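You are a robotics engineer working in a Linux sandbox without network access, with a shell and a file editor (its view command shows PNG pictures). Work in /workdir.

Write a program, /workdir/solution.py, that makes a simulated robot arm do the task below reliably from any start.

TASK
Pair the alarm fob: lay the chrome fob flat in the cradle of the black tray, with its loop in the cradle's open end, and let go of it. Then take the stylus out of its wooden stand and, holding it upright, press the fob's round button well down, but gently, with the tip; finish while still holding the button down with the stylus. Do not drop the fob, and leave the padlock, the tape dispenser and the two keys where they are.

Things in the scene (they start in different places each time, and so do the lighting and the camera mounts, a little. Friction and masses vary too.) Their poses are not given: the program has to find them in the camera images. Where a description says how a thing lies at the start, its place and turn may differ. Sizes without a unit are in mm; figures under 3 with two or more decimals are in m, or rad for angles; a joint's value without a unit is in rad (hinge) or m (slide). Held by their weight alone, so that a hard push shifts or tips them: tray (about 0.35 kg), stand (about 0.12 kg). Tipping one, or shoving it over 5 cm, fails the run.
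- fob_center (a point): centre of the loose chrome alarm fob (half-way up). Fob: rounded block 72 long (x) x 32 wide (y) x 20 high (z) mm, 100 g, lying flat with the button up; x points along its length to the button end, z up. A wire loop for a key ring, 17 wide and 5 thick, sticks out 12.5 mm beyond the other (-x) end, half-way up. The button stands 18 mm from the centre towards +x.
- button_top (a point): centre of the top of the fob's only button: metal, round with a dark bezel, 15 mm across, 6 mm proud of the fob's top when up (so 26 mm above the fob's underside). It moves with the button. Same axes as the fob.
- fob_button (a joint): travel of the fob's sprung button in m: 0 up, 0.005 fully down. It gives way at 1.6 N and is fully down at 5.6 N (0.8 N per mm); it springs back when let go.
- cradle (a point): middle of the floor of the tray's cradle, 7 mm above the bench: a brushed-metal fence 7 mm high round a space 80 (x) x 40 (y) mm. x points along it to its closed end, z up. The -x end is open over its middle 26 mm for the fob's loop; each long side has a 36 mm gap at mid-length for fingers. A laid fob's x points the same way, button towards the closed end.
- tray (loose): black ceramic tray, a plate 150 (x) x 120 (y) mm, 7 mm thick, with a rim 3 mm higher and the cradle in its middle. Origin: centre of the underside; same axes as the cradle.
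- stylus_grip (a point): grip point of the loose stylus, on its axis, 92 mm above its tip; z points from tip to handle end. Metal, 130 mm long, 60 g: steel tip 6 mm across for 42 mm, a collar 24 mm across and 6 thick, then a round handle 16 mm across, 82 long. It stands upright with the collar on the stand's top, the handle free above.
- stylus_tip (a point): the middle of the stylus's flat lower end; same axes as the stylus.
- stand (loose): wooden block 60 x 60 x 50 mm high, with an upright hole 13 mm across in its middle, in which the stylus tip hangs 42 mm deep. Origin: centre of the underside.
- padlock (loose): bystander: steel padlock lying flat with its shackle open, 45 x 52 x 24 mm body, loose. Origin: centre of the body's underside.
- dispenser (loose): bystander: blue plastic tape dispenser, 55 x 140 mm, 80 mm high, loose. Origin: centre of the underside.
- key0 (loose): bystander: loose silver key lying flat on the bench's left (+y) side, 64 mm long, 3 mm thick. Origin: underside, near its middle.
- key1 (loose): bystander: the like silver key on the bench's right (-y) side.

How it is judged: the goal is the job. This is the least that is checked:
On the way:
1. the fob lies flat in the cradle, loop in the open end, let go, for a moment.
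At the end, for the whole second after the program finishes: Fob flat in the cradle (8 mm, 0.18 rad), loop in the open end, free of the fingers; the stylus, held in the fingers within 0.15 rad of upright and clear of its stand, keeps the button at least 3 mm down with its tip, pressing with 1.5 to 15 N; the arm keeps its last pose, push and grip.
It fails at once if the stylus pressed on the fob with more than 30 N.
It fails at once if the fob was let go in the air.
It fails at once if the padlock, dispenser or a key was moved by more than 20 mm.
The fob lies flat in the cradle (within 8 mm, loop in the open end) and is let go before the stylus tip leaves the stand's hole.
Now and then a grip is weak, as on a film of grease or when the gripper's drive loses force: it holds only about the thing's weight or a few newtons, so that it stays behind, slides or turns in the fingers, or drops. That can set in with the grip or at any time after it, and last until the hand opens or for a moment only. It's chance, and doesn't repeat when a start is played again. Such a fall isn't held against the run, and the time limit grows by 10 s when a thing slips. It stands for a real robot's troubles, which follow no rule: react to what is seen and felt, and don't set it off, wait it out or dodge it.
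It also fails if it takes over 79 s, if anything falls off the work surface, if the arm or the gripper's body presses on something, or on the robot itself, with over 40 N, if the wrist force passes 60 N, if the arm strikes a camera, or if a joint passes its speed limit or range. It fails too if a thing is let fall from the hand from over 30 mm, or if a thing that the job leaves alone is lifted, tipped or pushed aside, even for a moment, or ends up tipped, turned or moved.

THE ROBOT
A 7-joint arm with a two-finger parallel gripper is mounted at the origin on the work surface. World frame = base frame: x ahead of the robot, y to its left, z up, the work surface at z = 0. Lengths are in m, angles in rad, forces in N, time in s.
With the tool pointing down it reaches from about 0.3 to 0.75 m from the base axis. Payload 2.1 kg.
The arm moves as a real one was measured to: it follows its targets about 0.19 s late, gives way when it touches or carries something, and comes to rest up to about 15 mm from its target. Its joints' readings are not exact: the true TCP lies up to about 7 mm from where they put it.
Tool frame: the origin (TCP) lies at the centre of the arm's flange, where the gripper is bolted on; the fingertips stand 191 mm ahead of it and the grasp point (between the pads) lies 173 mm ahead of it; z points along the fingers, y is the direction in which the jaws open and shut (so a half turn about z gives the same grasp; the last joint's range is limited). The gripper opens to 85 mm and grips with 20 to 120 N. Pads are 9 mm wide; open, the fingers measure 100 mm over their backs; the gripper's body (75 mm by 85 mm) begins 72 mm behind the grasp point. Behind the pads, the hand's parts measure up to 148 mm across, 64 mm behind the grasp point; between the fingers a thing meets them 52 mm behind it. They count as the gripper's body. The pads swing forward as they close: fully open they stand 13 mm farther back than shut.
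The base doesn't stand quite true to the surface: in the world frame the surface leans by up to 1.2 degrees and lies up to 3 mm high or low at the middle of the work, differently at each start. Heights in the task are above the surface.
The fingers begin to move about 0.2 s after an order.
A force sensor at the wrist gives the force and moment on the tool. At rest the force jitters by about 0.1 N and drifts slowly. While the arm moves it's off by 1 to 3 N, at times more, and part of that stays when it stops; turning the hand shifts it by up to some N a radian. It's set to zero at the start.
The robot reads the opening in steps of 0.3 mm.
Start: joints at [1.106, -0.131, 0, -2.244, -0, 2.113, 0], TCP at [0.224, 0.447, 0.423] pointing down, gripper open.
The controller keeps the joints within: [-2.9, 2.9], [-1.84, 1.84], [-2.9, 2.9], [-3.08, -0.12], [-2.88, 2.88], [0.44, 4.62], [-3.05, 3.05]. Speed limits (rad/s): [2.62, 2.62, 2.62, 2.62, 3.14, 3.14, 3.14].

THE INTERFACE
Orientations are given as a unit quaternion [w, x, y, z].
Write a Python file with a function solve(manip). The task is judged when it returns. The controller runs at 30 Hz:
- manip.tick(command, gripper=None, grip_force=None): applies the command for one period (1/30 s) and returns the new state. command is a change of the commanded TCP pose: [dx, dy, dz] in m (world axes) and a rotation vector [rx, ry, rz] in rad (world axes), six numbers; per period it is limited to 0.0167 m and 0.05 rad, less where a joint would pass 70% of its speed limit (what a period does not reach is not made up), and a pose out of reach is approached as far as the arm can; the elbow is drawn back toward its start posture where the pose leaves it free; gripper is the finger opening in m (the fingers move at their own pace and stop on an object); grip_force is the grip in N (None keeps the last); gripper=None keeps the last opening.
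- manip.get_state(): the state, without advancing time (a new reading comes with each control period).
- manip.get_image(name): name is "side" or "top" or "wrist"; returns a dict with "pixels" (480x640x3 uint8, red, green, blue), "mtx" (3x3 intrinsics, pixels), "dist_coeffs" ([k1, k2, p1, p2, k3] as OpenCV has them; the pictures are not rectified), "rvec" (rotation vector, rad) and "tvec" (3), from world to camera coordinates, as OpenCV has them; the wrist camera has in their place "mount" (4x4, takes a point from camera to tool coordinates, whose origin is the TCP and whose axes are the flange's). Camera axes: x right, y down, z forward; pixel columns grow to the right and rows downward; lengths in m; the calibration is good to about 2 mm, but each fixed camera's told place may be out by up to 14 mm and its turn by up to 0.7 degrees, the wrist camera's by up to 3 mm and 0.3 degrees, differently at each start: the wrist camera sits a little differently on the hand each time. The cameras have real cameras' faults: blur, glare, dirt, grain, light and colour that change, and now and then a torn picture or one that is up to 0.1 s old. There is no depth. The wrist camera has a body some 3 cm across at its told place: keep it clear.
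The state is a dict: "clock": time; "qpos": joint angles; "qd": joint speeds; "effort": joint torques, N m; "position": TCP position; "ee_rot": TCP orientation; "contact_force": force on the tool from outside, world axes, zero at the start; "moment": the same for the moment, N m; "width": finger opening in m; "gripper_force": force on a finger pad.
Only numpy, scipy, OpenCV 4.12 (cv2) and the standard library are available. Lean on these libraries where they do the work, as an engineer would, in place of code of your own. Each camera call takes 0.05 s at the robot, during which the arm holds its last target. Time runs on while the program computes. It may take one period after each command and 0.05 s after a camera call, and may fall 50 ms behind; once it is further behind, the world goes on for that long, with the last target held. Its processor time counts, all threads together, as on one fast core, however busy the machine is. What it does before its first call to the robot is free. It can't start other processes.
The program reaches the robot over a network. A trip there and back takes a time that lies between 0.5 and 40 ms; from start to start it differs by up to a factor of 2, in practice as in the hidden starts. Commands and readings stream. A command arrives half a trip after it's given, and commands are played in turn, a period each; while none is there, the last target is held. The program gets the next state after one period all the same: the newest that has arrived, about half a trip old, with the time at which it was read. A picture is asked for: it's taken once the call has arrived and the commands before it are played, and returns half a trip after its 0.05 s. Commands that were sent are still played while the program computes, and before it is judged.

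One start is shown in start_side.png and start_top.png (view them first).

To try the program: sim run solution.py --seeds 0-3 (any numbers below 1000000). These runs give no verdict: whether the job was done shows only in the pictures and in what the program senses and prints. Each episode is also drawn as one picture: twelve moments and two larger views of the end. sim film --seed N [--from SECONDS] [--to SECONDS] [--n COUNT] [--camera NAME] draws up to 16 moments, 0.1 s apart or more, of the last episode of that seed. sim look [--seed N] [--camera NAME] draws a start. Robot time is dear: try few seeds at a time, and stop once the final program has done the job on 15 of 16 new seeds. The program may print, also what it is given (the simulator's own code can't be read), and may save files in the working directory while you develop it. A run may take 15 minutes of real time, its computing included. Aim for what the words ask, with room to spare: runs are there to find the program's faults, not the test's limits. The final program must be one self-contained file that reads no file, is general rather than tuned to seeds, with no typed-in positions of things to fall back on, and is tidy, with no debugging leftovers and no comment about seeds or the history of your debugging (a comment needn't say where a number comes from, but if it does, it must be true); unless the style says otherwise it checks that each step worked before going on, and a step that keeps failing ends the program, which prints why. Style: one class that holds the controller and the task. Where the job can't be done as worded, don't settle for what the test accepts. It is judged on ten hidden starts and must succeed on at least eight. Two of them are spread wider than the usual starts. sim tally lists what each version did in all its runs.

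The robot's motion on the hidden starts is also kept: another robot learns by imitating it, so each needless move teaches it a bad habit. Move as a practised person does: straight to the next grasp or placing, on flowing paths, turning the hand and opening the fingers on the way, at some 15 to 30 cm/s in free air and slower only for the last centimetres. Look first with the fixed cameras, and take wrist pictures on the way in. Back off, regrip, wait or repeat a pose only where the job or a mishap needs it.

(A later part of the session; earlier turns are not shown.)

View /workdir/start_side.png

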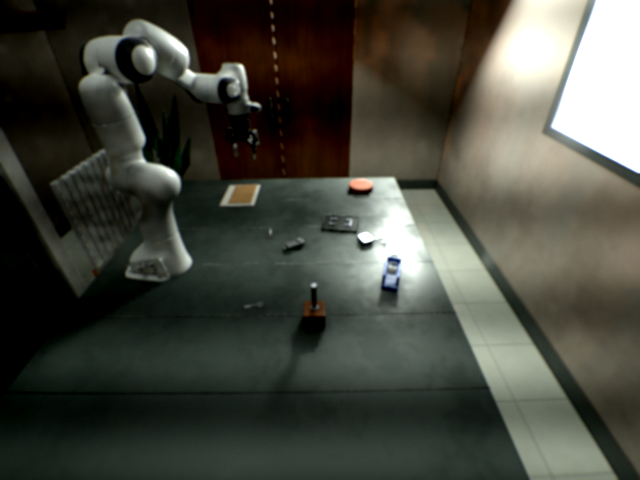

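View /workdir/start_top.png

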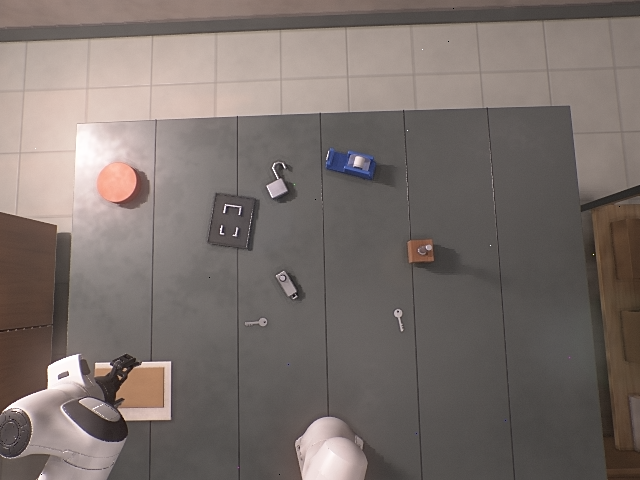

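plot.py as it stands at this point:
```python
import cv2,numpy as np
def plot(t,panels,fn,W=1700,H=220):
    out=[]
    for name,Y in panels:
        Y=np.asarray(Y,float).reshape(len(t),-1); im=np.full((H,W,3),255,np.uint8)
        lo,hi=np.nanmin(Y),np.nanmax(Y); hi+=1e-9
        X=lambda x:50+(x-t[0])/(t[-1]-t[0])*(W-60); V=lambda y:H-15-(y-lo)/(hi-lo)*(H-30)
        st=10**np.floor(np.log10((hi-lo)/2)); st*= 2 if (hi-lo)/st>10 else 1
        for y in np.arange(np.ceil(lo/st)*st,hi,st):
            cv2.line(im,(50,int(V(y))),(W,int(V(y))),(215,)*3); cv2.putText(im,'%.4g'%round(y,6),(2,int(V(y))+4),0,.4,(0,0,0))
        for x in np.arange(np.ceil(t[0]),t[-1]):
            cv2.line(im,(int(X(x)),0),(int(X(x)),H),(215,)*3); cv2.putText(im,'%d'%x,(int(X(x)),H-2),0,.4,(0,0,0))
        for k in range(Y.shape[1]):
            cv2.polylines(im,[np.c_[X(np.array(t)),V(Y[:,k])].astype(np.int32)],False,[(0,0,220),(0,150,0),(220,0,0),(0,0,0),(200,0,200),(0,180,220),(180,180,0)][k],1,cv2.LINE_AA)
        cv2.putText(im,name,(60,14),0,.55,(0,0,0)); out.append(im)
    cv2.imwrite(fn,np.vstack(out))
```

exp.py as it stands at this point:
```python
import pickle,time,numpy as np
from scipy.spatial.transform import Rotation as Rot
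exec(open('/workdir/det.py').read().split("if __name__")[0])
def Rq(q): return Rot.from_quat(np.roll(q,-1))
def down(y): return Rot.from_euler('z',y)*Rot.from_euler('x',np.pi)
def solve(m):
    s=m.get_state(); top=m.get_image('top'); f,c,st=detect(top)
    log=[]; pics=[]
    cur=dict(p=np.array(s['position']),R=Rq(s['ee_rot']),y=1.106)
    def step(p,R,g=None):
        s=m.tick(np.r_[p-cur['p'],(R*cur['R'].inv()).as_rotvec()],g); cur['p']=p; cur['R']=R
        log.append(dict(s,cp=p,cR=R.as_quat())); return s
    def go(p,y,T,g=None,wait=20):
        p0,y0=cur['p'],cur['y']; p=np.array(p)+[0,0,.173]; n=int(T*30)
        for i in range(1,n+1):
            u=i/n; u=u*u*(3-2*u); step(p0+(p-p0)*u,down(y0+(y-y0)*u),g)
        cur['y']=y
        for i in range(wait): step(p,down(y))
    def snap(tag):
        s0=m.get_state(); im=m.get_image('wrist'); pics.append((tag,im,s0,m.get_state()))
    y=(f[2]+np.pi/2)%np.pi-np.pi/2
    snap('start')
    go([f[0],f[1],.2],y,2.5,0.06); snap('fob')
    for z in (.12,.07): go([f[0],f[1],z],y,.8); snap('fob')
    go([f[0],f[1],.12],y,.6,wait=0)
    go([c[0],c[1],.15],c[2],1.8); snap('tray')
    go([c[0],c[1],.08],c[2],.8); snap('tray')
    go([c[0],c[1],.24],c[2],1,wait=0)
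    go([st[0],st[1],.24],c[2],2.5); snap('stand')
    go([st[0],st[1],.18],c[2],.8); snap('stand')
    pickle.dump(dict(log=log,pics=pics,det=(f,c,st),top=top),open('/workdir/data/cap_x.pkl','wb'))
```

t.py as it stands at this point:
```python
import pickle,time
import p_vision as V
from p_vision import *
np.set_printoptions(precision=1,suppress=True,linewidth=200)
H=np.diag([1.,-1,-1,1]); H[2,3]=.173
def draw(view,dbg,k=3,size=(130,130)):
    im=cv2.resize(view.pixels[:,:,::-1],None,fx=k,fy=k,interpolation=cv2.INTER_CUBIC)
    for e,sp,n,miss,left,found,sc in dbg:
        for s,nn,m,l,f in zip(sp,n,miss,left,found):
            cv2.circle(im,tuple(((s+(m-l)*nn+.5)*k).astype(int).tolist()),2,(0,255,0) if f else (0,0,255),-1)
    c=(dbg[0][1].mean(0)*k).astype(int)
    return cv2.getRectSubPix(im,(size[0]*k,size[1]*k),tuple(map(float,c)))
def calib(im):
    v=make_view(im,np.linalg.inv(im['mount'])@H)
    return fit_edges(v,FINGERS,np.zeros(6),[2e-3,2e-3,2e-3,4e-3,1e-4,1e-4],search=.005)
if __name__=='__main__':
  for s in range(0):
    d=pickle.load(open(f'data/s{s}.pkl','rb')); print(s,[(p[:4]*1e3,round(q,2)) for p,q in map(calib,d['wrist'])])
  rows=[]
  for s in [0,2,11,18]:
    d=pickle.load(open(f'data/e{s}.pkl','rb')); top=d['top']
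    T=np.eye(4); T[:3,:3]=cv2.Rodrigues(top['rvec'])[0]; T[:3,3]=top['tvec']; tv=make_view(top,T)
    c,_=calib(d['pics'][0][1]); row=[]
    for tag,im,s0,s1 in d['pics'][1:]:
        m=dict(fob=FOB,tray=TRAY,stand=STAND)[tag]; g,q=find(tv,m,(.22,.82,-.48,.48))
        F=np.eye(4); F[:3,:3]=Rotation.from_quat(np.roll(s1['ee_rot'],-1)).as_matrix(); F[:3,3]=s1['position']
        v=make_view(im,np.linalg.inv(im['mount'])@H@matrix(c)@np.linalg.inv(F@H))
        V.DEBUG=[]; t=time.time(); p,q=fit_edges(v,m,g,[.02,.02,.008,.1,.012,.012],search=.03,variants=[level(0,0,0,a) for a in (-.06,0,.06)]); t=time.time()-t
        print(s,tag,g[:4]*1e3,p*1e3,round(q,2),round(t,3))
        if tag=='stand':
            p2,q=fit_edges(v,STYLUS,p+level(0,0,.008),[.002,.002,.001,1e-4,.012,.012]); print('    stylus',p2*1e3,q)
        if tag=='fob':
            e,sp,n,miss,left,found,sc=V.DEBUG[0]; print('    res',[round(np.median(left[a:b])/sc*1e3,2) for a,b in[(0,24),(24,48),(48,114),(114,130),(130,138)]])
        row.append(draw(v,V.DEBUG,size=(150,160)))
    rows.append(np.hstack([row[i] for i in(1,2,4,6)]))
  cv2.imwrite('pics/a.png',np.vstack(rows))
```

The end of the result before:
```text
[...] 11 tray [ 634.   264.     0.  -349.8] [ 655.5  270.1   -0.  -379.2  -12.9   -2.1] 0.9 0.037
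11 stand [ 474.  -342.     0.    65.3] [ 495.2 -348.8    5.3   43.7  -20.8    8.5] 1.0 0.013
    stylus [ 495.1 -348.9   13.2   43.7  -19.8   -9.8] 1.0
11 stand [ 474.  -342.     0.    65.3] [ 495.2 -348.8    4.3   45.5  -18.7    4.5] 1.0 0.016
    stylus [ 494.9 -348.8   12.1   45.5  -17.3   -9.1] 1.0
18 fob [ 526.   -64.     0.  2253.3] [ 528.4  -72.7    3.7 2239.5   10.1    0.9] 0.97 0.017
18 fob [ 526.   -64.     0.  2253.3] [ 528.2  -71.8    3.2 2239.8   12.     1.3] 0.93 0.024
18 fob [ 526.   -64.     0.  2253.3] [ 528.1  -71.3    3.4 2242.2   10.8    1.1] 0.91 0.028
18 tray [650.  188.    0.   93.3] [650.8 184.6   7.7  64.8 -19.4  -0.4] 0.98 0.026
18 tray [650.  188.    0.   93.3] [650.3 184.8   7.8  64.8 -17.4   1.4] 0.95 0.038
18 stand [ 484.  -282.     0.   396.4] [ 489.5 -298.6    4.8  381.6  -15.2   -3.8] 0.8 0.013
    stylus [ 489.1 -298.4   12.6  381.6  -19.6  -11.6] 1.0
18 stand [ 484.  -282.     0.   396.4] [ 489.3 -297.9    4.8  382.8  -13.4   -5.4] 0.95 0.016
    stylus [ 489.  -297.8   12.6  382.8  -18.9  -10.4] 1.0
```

```bash
cd /workdir; cat > p_task.py <<'E'


# ------------------------------------------------------------------------ controller and task

PERIOD = 1 / 30
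LAG_TICKS = 6                      # how late the arm follows its targets
PICTURE_AGE = 0.05                 # of a picture when the camera call returns
TOOL_FROM_HAND = np.array([[1, 0, 0, 0], [0, -1, 0, 0], [0, 0, -1, 0.173], [0, 0, 0, 1.0]])
HAND_FROM_TOOL = np.linalg.inv(TOOL_FROM_HAND)
XY, Z, TURN = [0, 1], [2], [3, 4, 5]

SPEED, TURN_SPEED, RAMP = 0.28, 1.2, 0.55
WRIST_RANGE = 2.95                 # usable turn of the last joint
WORK_AREA = (0.20, 0.86, -0.54, 0.54)
GRIP_FORCE = 50.0
FOB_OPENING, FOB_RELEASE, STYLUS_OPENING = 0.060, 0.050, 0.050

FOB_GRASP = 21.5 * MM              # grasp point above the fob's underside: fingertips 5 mm up
STYLUS_GRASP = 92 * MM             # grasp point above the stylus's tip
TIP_IN_STAND = 8 * MM
CRADLE_FLOOR = 7 * MM
BUTTON = np.array([18, 0, 26]) * MM
OVER_STYLUS = 0.185                # grasp point height at which the fingers clear the stylus
PRESS_FORCE = 8.0

ON_BENCH = (0.02, 0.02, 0.01, 0.1, 0.012, 0.012)
SMALL_TURNS = [level(0, 0, 0, a) for a in (-0.06, 0.0, 0.06)]


class FobPairing:
    """Drives the arm along a sum of smooth, overlapping strokes and works through the task."""

    def __init__(self, manip):
        self.manip = manip
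        self.state = manip.get_state()
        self.hand = self.read_hand()
        self.commanded = self.hand @ HAND_FROM_TOOL
        self.goal = pose_of(self.hand)
        self.strokes = []
        self.time = 0.0
        self.references = deque([self.goal.copy()] * LAG_TICKS, maxlen=LAG_TICKS)
        self.error = np.zeros(6)
        self.trim = np.zeros(6)
        self.trimming = np.ones(6)
        self.track = deque([(self.state["clock"], self.goal.copy())], maxlen=10)
        self.forces = deque([np.zeros(3)] * 12, maxlen=12)
        self.opening = None
        self.mount_error = np.eye(4)
        self.fob = self.tray = self.stand = None

    # ---- motion

    def read_hand(self):
        tool = np.eye(4)
        tool[:3, :3] = Rotation.from_quat(self.state["ee_rot"], scalar_first=True).as_matrix()
        tool[:3, 3] = self.state["position"]
        return tool @ TOOL_FROM_HAND

    def sense(self, state):
        self.state = state
        self.hand = self.read_hand()
        pose = pose_of(self.hand)
        pose[3] = self.track[-1][1][3] + wrap(pose[3] - self.track[-1][1][3])
        self.track.append((state["clock"], pose))
        return pose

    @staticmethod
    def progress(t, duration):
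        """Share of a stroke done after time t: smooth ramps with a steady speed between them."""
        ramp = min(RAMP, duration / 2)

        def covered(t):
            u = np.clip(t / ramp, 0, 1)
            return ramp * (u ** 3 - u ** 4 / 2) + np.maximum(t - ramp, 0)

        return (covered(t) - covered(t - duration + ramp)) / (duration - ramp)

    def reference(self):
        self.strokes = [s for s in self.strokes if self.time < s[0] + s[1]]
        return self.goal - sum(step * (1 - self.progress(self.time - start, duration))
                               for start, duration, step in self.strokes)

    def stroke(self, axes, values, duration, delay=0.0):
        """Add a stroke that brings some axes of the hand's pose to new values."""
        step = np.zeros(6)
        step[axes] = values - self.goal[axes]
        self.goal = self.goal + step
        self.strokes.append((self.time + delay, duration, step))

    def halt(self):
        """Drop the strokes under way."""
        self.goal = self.reference()
        self.strokes = []

    def remaining(self):
        return max([start + duration - self.time for start, duration, _ in self.strokes], default=0)

    def tick(self):
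        """One control period. An integrator trims out what joint friction and load leave."""
        self.time += PERIOD
        reference = self.reference()
        target = matrix(reference + self.trim) @ HAND_FROM_TOOL
        turn = Rotation.from_matrix(target[:3, :3] @ self.commanded[:3, :3].T).as_rotvec()
        command = np.r_[target[:3, 3] - self.commanded[:3, 3], turn]
        self.commanded = target
        pose = self.sense(self.manip.tick(command, self.opening, GRIP_FORCE))
        self.forces.append(np.asarray(self.state["contact_force"]))
        self.error = self.references[0] - pose
        self.references.append(reference)
        limit = np.array([0.02] * 3 + [0.04] * 3)
        self.trim = np.clip(self.trim + 2.5 * PERIOD * self.error * self.trimming, -limit, limit)

    def wait(self, seconds):
        for _ in range(round(seconds / PERIOD)):
            self.tick()

    def wait_until(self, done, seconds):
        """Run until done() holds; False if that doesn't happen in time."""
        for _ in range(round(seconds / PERIOD)):
            if done():
                return True
            self.tick()
        return done()

    def force(self, count=3):
        return np.mean(list(self.forces)[-count:], axis=0)

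    def travel(self, pose, delay=0.0, rise=0.0, hang=0.0, avoid_stylus=True):
        """Plan a straight move to a pose, arching over the standing stylus if it is in the way.

        rise is the time a lift under way still needs. Returns the time until the hand is there.
        """
        start = self.goal.copy()
        duration = RAMP + max(np.linalg.norm(pose[:2] - start[:2]) / SPEED,
                              np.abs(pose[3:] - start[3:]).max() / TURN_SPEED, 0.3)
        times = np.arange(0, duration, PERIOD)
        path = start[:2] + self.progress(times, duration)[:, None] * (pose[:2] - start[:2])
        gaps = np.linalg.norm(path - self.stand[:2], axis=1)
        near = times[gaps < min(0.115, gaps[0] - 0.005, max(gaps[-1] - 0.005, 0.09))]
        top = self.stand[2] + OVER_STYLUS + hang
        if avoid_stylus and len(near):
            if start[2] < top:
                rise = max(rise, 0.4 + (top - start[2]) / 0.25)
                self.stroke(Z, max(top, pose[2]), rise)
                delay = max(delay, rise - near[0])
            else:
                self.stroke(Z, max(top, pose[2]), max(near[-1], 0.8), delay)
            fall = 0.4 + (self.goal[2] - pose[2]) / 0.2
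            if pose[2] < self.goal[2]:
                self.stroke(Z, pose[2], max(fall, duration - near[-1] + 0.2), delay + near[-1] - 0.2)
        else:
            self.stroke(Z, pose[2], duration, delay)
        self.stroke(XY + TURN, pose[XY + TURN], duration, delay)
        return delay + duration

    def reachable_yaw(self, yaw, place):
        """The yaw nearest to the given one that the last joint allows at a place."""
        bearing = np.arctan2(place[1], place[0])
        return np.clip(yaw, bearing - WRIST_RANGE, bearing + WRIST_RANGE)

    # ---- looking

    def top_view(self):
        image = self.manip.get_image("top")
        to_camera = np.eye(4)
        to_camera[:3, :3] = cv2.Rodrigues(np.asarray(image["rvec"], float))[0]
        to_camera[:3, 3] = np.ravel(image["tvec"])
        return make_view(image, to_camera)

    def wrist_views(self):
        """One wrist picture, as a view of the world and as a view of the hand's frame."""
        image = self.manip.get_image("wrist")
        self.sense(self.manip.get_state())
        clocks, poses = map(np.array, zip(*self.track))
        then = [np.interp(clocks[-1] - PICTURE_AGE, clocks, axis) for axis in poses.T]
        from_hand = np.linalg.inv(image["mount"]) @ TOOL_FROM_HAND @ self.mount_error
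        return make_view(image, from_hand @ np.linalg.inv(matrix(then))), make_view(image, from_hand)

    def survey(self):
        """Find the three things with the top camera, and the wrist camera's seat from the fingers."""
        for _ in range(4):
            _, own = self.wrist_views()
            offset, found = fit_edges(own, FINGERS, np.zeros(6), [2 * MM] * 3 + [0.004, 1e-4, 1e-4], 5 * MM)
            if found > 0.7:
                self.mount_error = matrix(offset)
                break
        for _ in range(4):
            view = self.top_view()
            poses, matches = zip(*(find(view, model, WORK_AREA) for model in (FOB, TRAY, STAND)))
            if min(matches) > 0.5:
                self.fob, self.tray, self.stand = poses
                return
        raise RuntimeError("the top camera doesn't show the fob, the tray and the stand")

    def home_in(self, measure, gate, tolerance):
        """Steer by wrist pictures while sinking to gate above the pose that measure() gives.

        Returns that pose once two pictures agree on it and the hand is lined up, else None.
        """
        seen = []
        for _ in range(8):
            pose = measure()
            if pose is None:
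                self.wait(0.1)
                continue
            pose[3] = self.reachable_yaw(self.goal[3] + wrap(pose[3] - self.goal[3]), pose)
            agreeing = [p for p in seen[-2:] if np.linalg.norm((p - pose)[:3] * (1, 1, 0.5)) < tolerance]
            seen.append(pose)
            if agreeing:
                pose = (2 * pose + agreeing[-1]) / 3
            step = np.abs(pose - self.goal)
            duration = 0.35 + max(np.linalg.norm(step[:2]) / 0.1, step[3:].max() / 0.6)
            self.stroke(XY + TURN, pose[XY + TURN], duration)
            if agreeing:
                lined_up = lambda: np.linalg.norm(self.hand[:2, 3] - pose[:2]) < 1.5 * tolerance
                return pose if self.wait_until(lined_up, 2.0) else None
            sink = 0.45 + abs(pose[2] + gate - self.goal[2]) / 0.12
            self.stroke(Z, pose[2] + gate, sink)
            self.wait(max(self.remaining() - 0.25, 0.25) if len(seen) == 1 else 0.2)
        return None

    def descend(self, z, speed, threshold):
        """Sink to z; stop there, or where the hand is pushed up by threshold. True on a touch."""
        rest = np.median(self.forces, axis=0)
        self.stroke(Z, z, 0.35 + abs(self.reference()[2] - z) / speed)
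        touched = lambda: self.force()[2] - rest[2] > threshold
        self.wait_until(lambda: touched() or (self.remaining() <= 0 and self.hand[2, 3] < z + 2 * MM),
                        self.remaining() + 1.0)
        if not touched():
            return False
        self.halt()
        self.stroke(Z, self.hand[2, 3], 0.15)
        return True

    def close_on(self, size):
        """Shut the fingers; True if they stop on something of the given size."""
        self.opening = 0.0
        widths = deque(maxlen=4)

        def stopped():
            widths.append(self.state["width"])
            return len(widths) == 4 and widths[0] - widths[-1] < 0.5 * MM and widths[-1] < size + 8 * MM

        self.wait_until(stopped, 1.5)
        return abs(self.state["width"] - size) < 4 * MM

    def open_to(self, opening):
        self.opening = opening
        self.wait_until(lambda: self.state["width"] > opening - 8 * MM, 1.0)

    # ---- the fob

    def choose_fob_grasp(self):
        """Which way round to take the fob (0 or pi), and the hand's yaw for it."""
        def cost(flip):
            bearings = [np.arctan2(p[1], p[0]) for p in (self.fob, self.tray)]
            turns = [wrap(p[3] + flip - b) for p, b in zip((self.fob, self.tray), bearings)]
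            take, lay = np.add(turns, bearings)
            beyond = np.maximum(np.abs(turns) - WRIST_RANGE + 0.05, 0)
            return abs(take - self.goal[3]) + abs(lay - take) + 0.25 * flip + beyond @ (40, 400), take

        flip = min((0.0, np.pi), key=cost)
        return flip, self.reachable_yaw(cost(flip)[1], self.fob)

    def pick_fob(self):
        flip, yaw = self.choose_fob_grasp()
        rough = self.fob.copy()
        arrival = self.travel(level(*self.fob[:2], self.fob[2] + 0.10, yaw))
        self.opening = FOB_OPENING
        self.wait(arrival - 0.1)

        def measure():
            world, _ = self.wrist_views()
            pose, found = fit_edges(world, FOB, level(*self.fob[:4]), ON_BENCH, 0.03, variants=SMALL_TURNS)
            self.note("fob", pose, found)  #DBG
            if found < 0.7:
                return None
            self.fob = pose
            return level(*pose[:2], pose[2] + FOB_GRASP, pose[3] + flip)

        grasp = self.home_in(measure, 0.032, 2.5 * MM)
        if grasp is None:
            return False
        for other in (self.tray, self.stand):
            other[:3] += (self.fob - rough)[:3] * (1, 1, 0.5)
        self.descend(grasp[2], 0.08, 5.0)
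        self.held = pose_of(np.linalg.inv(self.hand) @ matrix(level(*self.fob[:4])))
        self.held = level(self.held[0], 0, -FOB_GRASP, flip)
        return self.close_on(32 * MM)

    def hand_hides(self, points):
        """Which world points the fingers and the held fob hide from the wrist camera."""
        return np.zeros(len(points), bool)

    def lay_fob(self):
        bearing = np.arctan2(self.tray[1], self.tray[0])
        yaw = self.reachable_yaw(bearing + wrap(self.tray[3] - self.held[3] - bearing), self.tray)
        self.stroke(Z, self.goal[2] + 0.045, 0.7)
        self.wait(self.travel(level(*self.tray[:2], self.tray[2] + 0.075, yaw), 0.3, 0.7) - 0.1)

        def measure():
            world, own = self.wrist_views()
            held, found = fit_edges(own, FOB, self.held, (0.005, 0.001, 0.003, 0.02, 0.1, 0.02), 0.008)
            self.note("held", held, found)  #DBG
            if found < 0.6:
                return None
            self.held = held

            def hidden(points):
                points = apply(np.linalg.inv(own.to_camera) @ world.to_camera, points)
                ends = apply(matrix(held), [(-0.028, 0, 0.012), (0.028, 0, 0.012)])
                return (behind_rod(points, own.eye, *ends, 0.02)
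                        | behind_rod(points, own.eye, (0, 0.024, -0.01), (0, 0.04, 0.04), 0.012)
                        | behind_rod(points, own.eye, (0, -0.024, -0.01), (0, -0.04, 0.04), 0.012))

            pose, found = fit_edges(world, TRAY, level(*self.tray[:4]), ON_BENCH, 0.022, hidden, SMALL_TURNS)
            self.note("tray", pose, found)  #DBG
            if found < 0.55:
                return None
            self.tray = pose
            seat = level(*pose[:2], pose[2] + CRADLE_FLOOR, pose[3])
            return pose_of(matrix(seat) @ np.linalg.inv(matrix(level(*held[:4]))))

        seat = self.home_in(measure, 0.022, 1.5 * MM)
        if seat is None:
            return False
        touched = self.descend(seat[2] - 0.008, 0.035, 3.0)
        self.note("laid", np.r_[self.hand[:3, 3] - seat[:3], 0, 0, 0], touched)  #DBG
        self.trimming[:] = 0
        self.open_to(FOB_RELEASE)
        self.trimming[:] = 1
        world, _ = self.wrist_views()
        pose, found = fit_edges(world, FOB, level(*self.tray[:2], self.tray[2] + CRADLE_FLOOR, self.tray[3]),
                                ON_BENCH, 0.01)
        self.note("check", pose - self.tray, found)  #DBG
        self.fob = pose
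        return True

    # ---- the stylus

    def pick_stylus(self):
        yaw = self.reachable_yaw(self.goal[3], self.stand)
        self.stroke(Z, self.goal[2] + 0.04, 0.6)
        self.wait(self.travel(level(*self.stand[:2], self.stand[2] + OVER_STYLUS + 0.01, yaw), 0.35) - 0.1)

        def measure():
            world, _ = self.wrist_views()
            stand, found = fit_edges(world, STAND, level(*self.stand[:4]), ON_BENCH, 0.025, variants=SMALL_TURNS)
            self.note("stand", stand, found)  #DBG
            if found < 0.5:
                return None
            stylus, found = fit_edges(world, STYLUS, stand + level(0, 0, TIP_IN_STAND),
                                      (0.002, 0.002, 0.001, 1e-4, 0.015, 0.015), 0.003)
            self.note("stylus", stylus, found)  #DBG
            if found < 0.6:
                return None
            self.stand = stand
            return level(*apply(matrix(stylus), (0, 0, STYLUS_GRASP)), yaw)

        grasp = self.home_in(measure, 0.05, 1.5 * MM)
        if grasp is None:
            return False
        self.descend(grasp[2], 0.1, 5.0)
        self.note("sgrasp", np.r_[self.hand[:3, 3] - grasp[:3], 0, 0, 0], 1)  #DBG
        return self.close_on(16 * MM)

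    def press_button(self):
        self.wrist_views()
        button = apply(matrix(self.fob), BUTTON)
        yaw = self.reachable_yaw(self.goal[3], button)
        self.stroke(Z, self.goal[2] + 0.09, 1.0)
        self.wait(self.travel(level(*button[:2], button[2] + STYLUS_GRASP + 0.045, yaw), 0.65, avoid_stylus=False) - 0.1)

        def measure():
            world, own = self.wrist_views()
            pose, found = fit_edges(world, FOB, level(*self.fob[:4]), ON_BENCH, 0.012)
            self.note("fob2", pose, found)  #DBG
            if found < 0.5:
                return None
            self.fob = pose
            return level(*apply(matrix(pose), BUTTON) + (0, 0, STYLUS_GRASP), yaw)

        touch = self.home_in(measure, 0.018, 1.5 * MM)
        if touch is None:
            return False
        rest = np.median(self.forces, axis=0)
        self.descend(touch[2] - 0.015, 0.025, 3.0)
        self.trimming[:] = 0
        for _ in range(60):
            self.goal[2] -= PERIOD * np.clip(0.002 * (PRESS_FORCE - (self.force()[2] - rest[2])), -0.01, 0.01)
            self.tick()
        self.wrist_views()
        self.note("press", np.r_[self.hand[:3, 3] - touch[:3], 0, 0, 0], self.force()[2] - rest[2])  #DBG
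        self.wait(1)
        return True

    def note(self, tag, pose, found):  #DBG
        print(f"{self.state['clock']:.2f} {tag} {np.round(np.array(pose) * 1e3, 1).tolist()} {found:.2f}")  #DBG

    def run(self):
        self.survey()
        for step in (self.pick_fob, self.lay_fob, self.pick_stylus, self.press_button):
            if not step():
                raise RuntimeError(step.__name__)


def solve(manip):
    try:
        FobPairing(manip).run()
    except RuntimeError as reason:
        print("Stopped:", reason)
E
cat > harness.py <<'E'


import pickle as _pk, time as _tm
_solve = solve
def solve(manip):
    log, pics, fits = [], [], []
    tick0, views0, fit0 = FobPairing.tick, FobPairing.wrist_views, fit_edges
    def tick(self):
        try: tick0(self)
        finally: log.append(dict(self.state, ref=self.references[-1], trim=self.trim.copy(), err=self.error.copy(), pose=self.track[-1][1]))
    def views(self):
        v = views0(self); pics.append((self.state['clock'], v, list(self.track), self.state['width'])); return v
    def fit(view, model, *a, **k):
        global DEBUG
        DEBUG = []; r = fit0(view, model, *a, **k)
        name = [n for n, v in globals().items() if v is model]
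        fits.append(dict(pic=len(pics) - 1, name=name[0] if name else '?', dbg=DEBUG, r=r, guess=a[0])); return r
    FobPairing.tick, FobPairing.wrist_views = tick, views
    globals()['fit_edges'] = fit
    try: _solve(manip)
    finally: _pk.dump(dict(log=log, pics=pics, fits=fits), open('/workdir/data/cap_x.pkl', 'wb'))
E
cat > go.sh <<'E'
cd /workdir; cat p_vision.py p_task.py harness.py $EXTRA > dev.py
for s in "$@"; do sim run dev.py --seeds $s | grep -v '^1 run'; mv data/cap_x.pkl data/r$s.pkl; done
E
cat > show.py <<'E'
import pickle,sys,numpy as np,cv2
from plot import plot
def load(s): return pickle.load(open(f'data/r{s}.pkl','rb'))
def curves(s,fn,t0=0,t1=99):
    L=[l for l in load(s)['log'] if t0<=l['clock']<=t1]; g=lambda k:np.array([l[k] for l in L]); t=g('clock'); p=g('pose')
    v=np.linalg.norm(np.diff(p[:,:3],axis=0),axis=1)/np.maximum(np.diff(t),.02)
    plot(t,[('z',np.c_[p[:,2],g('ref')[:,2]]),('speed',np.r_[0,v]),('err mm',g('err')[:,:3]*1e3),('rot err',g('err')[:,3:]*1e3),('F',g('contact_force')),('width mm, grip N',np.c_[g('width')*1e3,g('gripper_force')])],fn)
def tile(d,i,k=1.5,box=(130,60,440,400)):
    t,v=d['pics'][i][:2]; x0,y0,x1,y1=box
    im=cv2.resize(v[0].pixels[y0:y1,x0:x1,::-1],None,fx=k,fy=k,interpolation=cv2.INTER_CUBIC); txt='%.1f'%t
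    for f in d['fits']:
        if f['pic']!=i: continue
        txt+=' %s %.2f'%(f['name'],f['r'][1])
        for e,sp,n,miss,left,found,sc in f['dbg']:
            for s,nn,m,l,ok in zip(sp,n,miss,left,found):
                cv2.circle(im,tuple(((s+(m-l)*nn+.5-(x0,y0))*k).astype(int).tolist()),1,(0,255,0) if ok else (0,0,255),-1)
    cv2.putText(im,txt,(3,15),0,.5,(0,255,255),2); return im
def grid(ims,fn,n=4):
    ims=ims+[ims[0]*0]*(-len(ims)%n); cv2.imwrite(fn,np.vstack([np.hstack(ims[i:i+n]) for i in range(0,len(ims),n)]))
if __name__=='__main__':
    s=sys.argv[1]; t0,t1=map(float,sys.argv[2:4]) if len(sys.argv)>2 else (0,99)
    curves(s,'pics/a.png',t0,t1); d=load(s); grid([tile(d,i) for i in range(1,len(d['pics'])) if t0<=d['pics'][i][0]<=t1][:16],'pics/b.png')
E
bash go.sh 2; python3 show.py 2
```

View /workdir/pics/a.png

View /workdir/pics/b.png

```text
seed 2: ran (25.02 s, 0.23 s of it while the program computed)
  peaks (forces smoothed over 0.04 s; joint_speed as a share of its limit): {'wrist_N': 8.18, 'joint_speed': 0.32}
  printed:
    2.38 fob [448.6, 86.3, 1.4, 87.5, -0.5, 1.7] 0.93
    3.01 fob [447.3, 87.2, 1.9, 88.8, -2.1, 1.3] 0.94
    6.71 held [3.8, 0.1, -22.2, -1.4, -25.6, 0.3] 0.86
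    6.71 tray [628.3, -234.7, -3.2, -452.5, 1.0, 2.0] 0.59
    7.21 held [3.9, 0.1, -22.4, -0.8, -29.2, 1.1] 0.86
    7.21 tray [627.0, -233.1, -1.9, -459.1, -4.5, 4.3] 0.77
    7.47 held [3.9, 0.1, -22.4, -0.9, -32.1, 1.0] 0.85
    7.47 tray [627.0, -233.6, -1.5, -461.1, -6.2, 4.0] 0.76
    9.28 laid [-4.3, 2.0, 3.6, 0.0, 0.0, 0.0] 1.00
    9.68 check [-2.0, 0.5, 7.0, -12.5, 10.5, -5.9] 0.80
    12.34 stand [534.6, 271.2, 7.3, 871.3, -0.2, -9.6] 1.00
    12.34 stylus [535.0, 272.0, 15.3, 871.3, -24.2, -0.8] 0.98
    12.94 stand [533.9, 270.4, 5.6, 875.1, -2.6, -8.6] 1.00
    12.94 stylus [534.0, 271.0, 13.6, 875.1, -19.0, 0.5] 1.00
    13.97 sgrasp [-0.3, -0.1, 0.4, 0.0, 0.0, 0.0] 1.00
    17.64 fob2 [624.6, -233.9, 6.5, -458.5, 3.8, -4.2] 0.82
    18.14 fob2 [623.6, -231.7, 8.7, -465.7, 5.5, -1.6] 0.89
    18.41 fob2 [623.2, -231.5, 11.0, -465.9, 4.5, -2.5] 0.86
    22.71 press [-0.8, 0.3, -12.0, 0.0, 0.0, 0.0] 6.45
seed 2 drawn, picture: /workdir/pics/film_31_2.png
```

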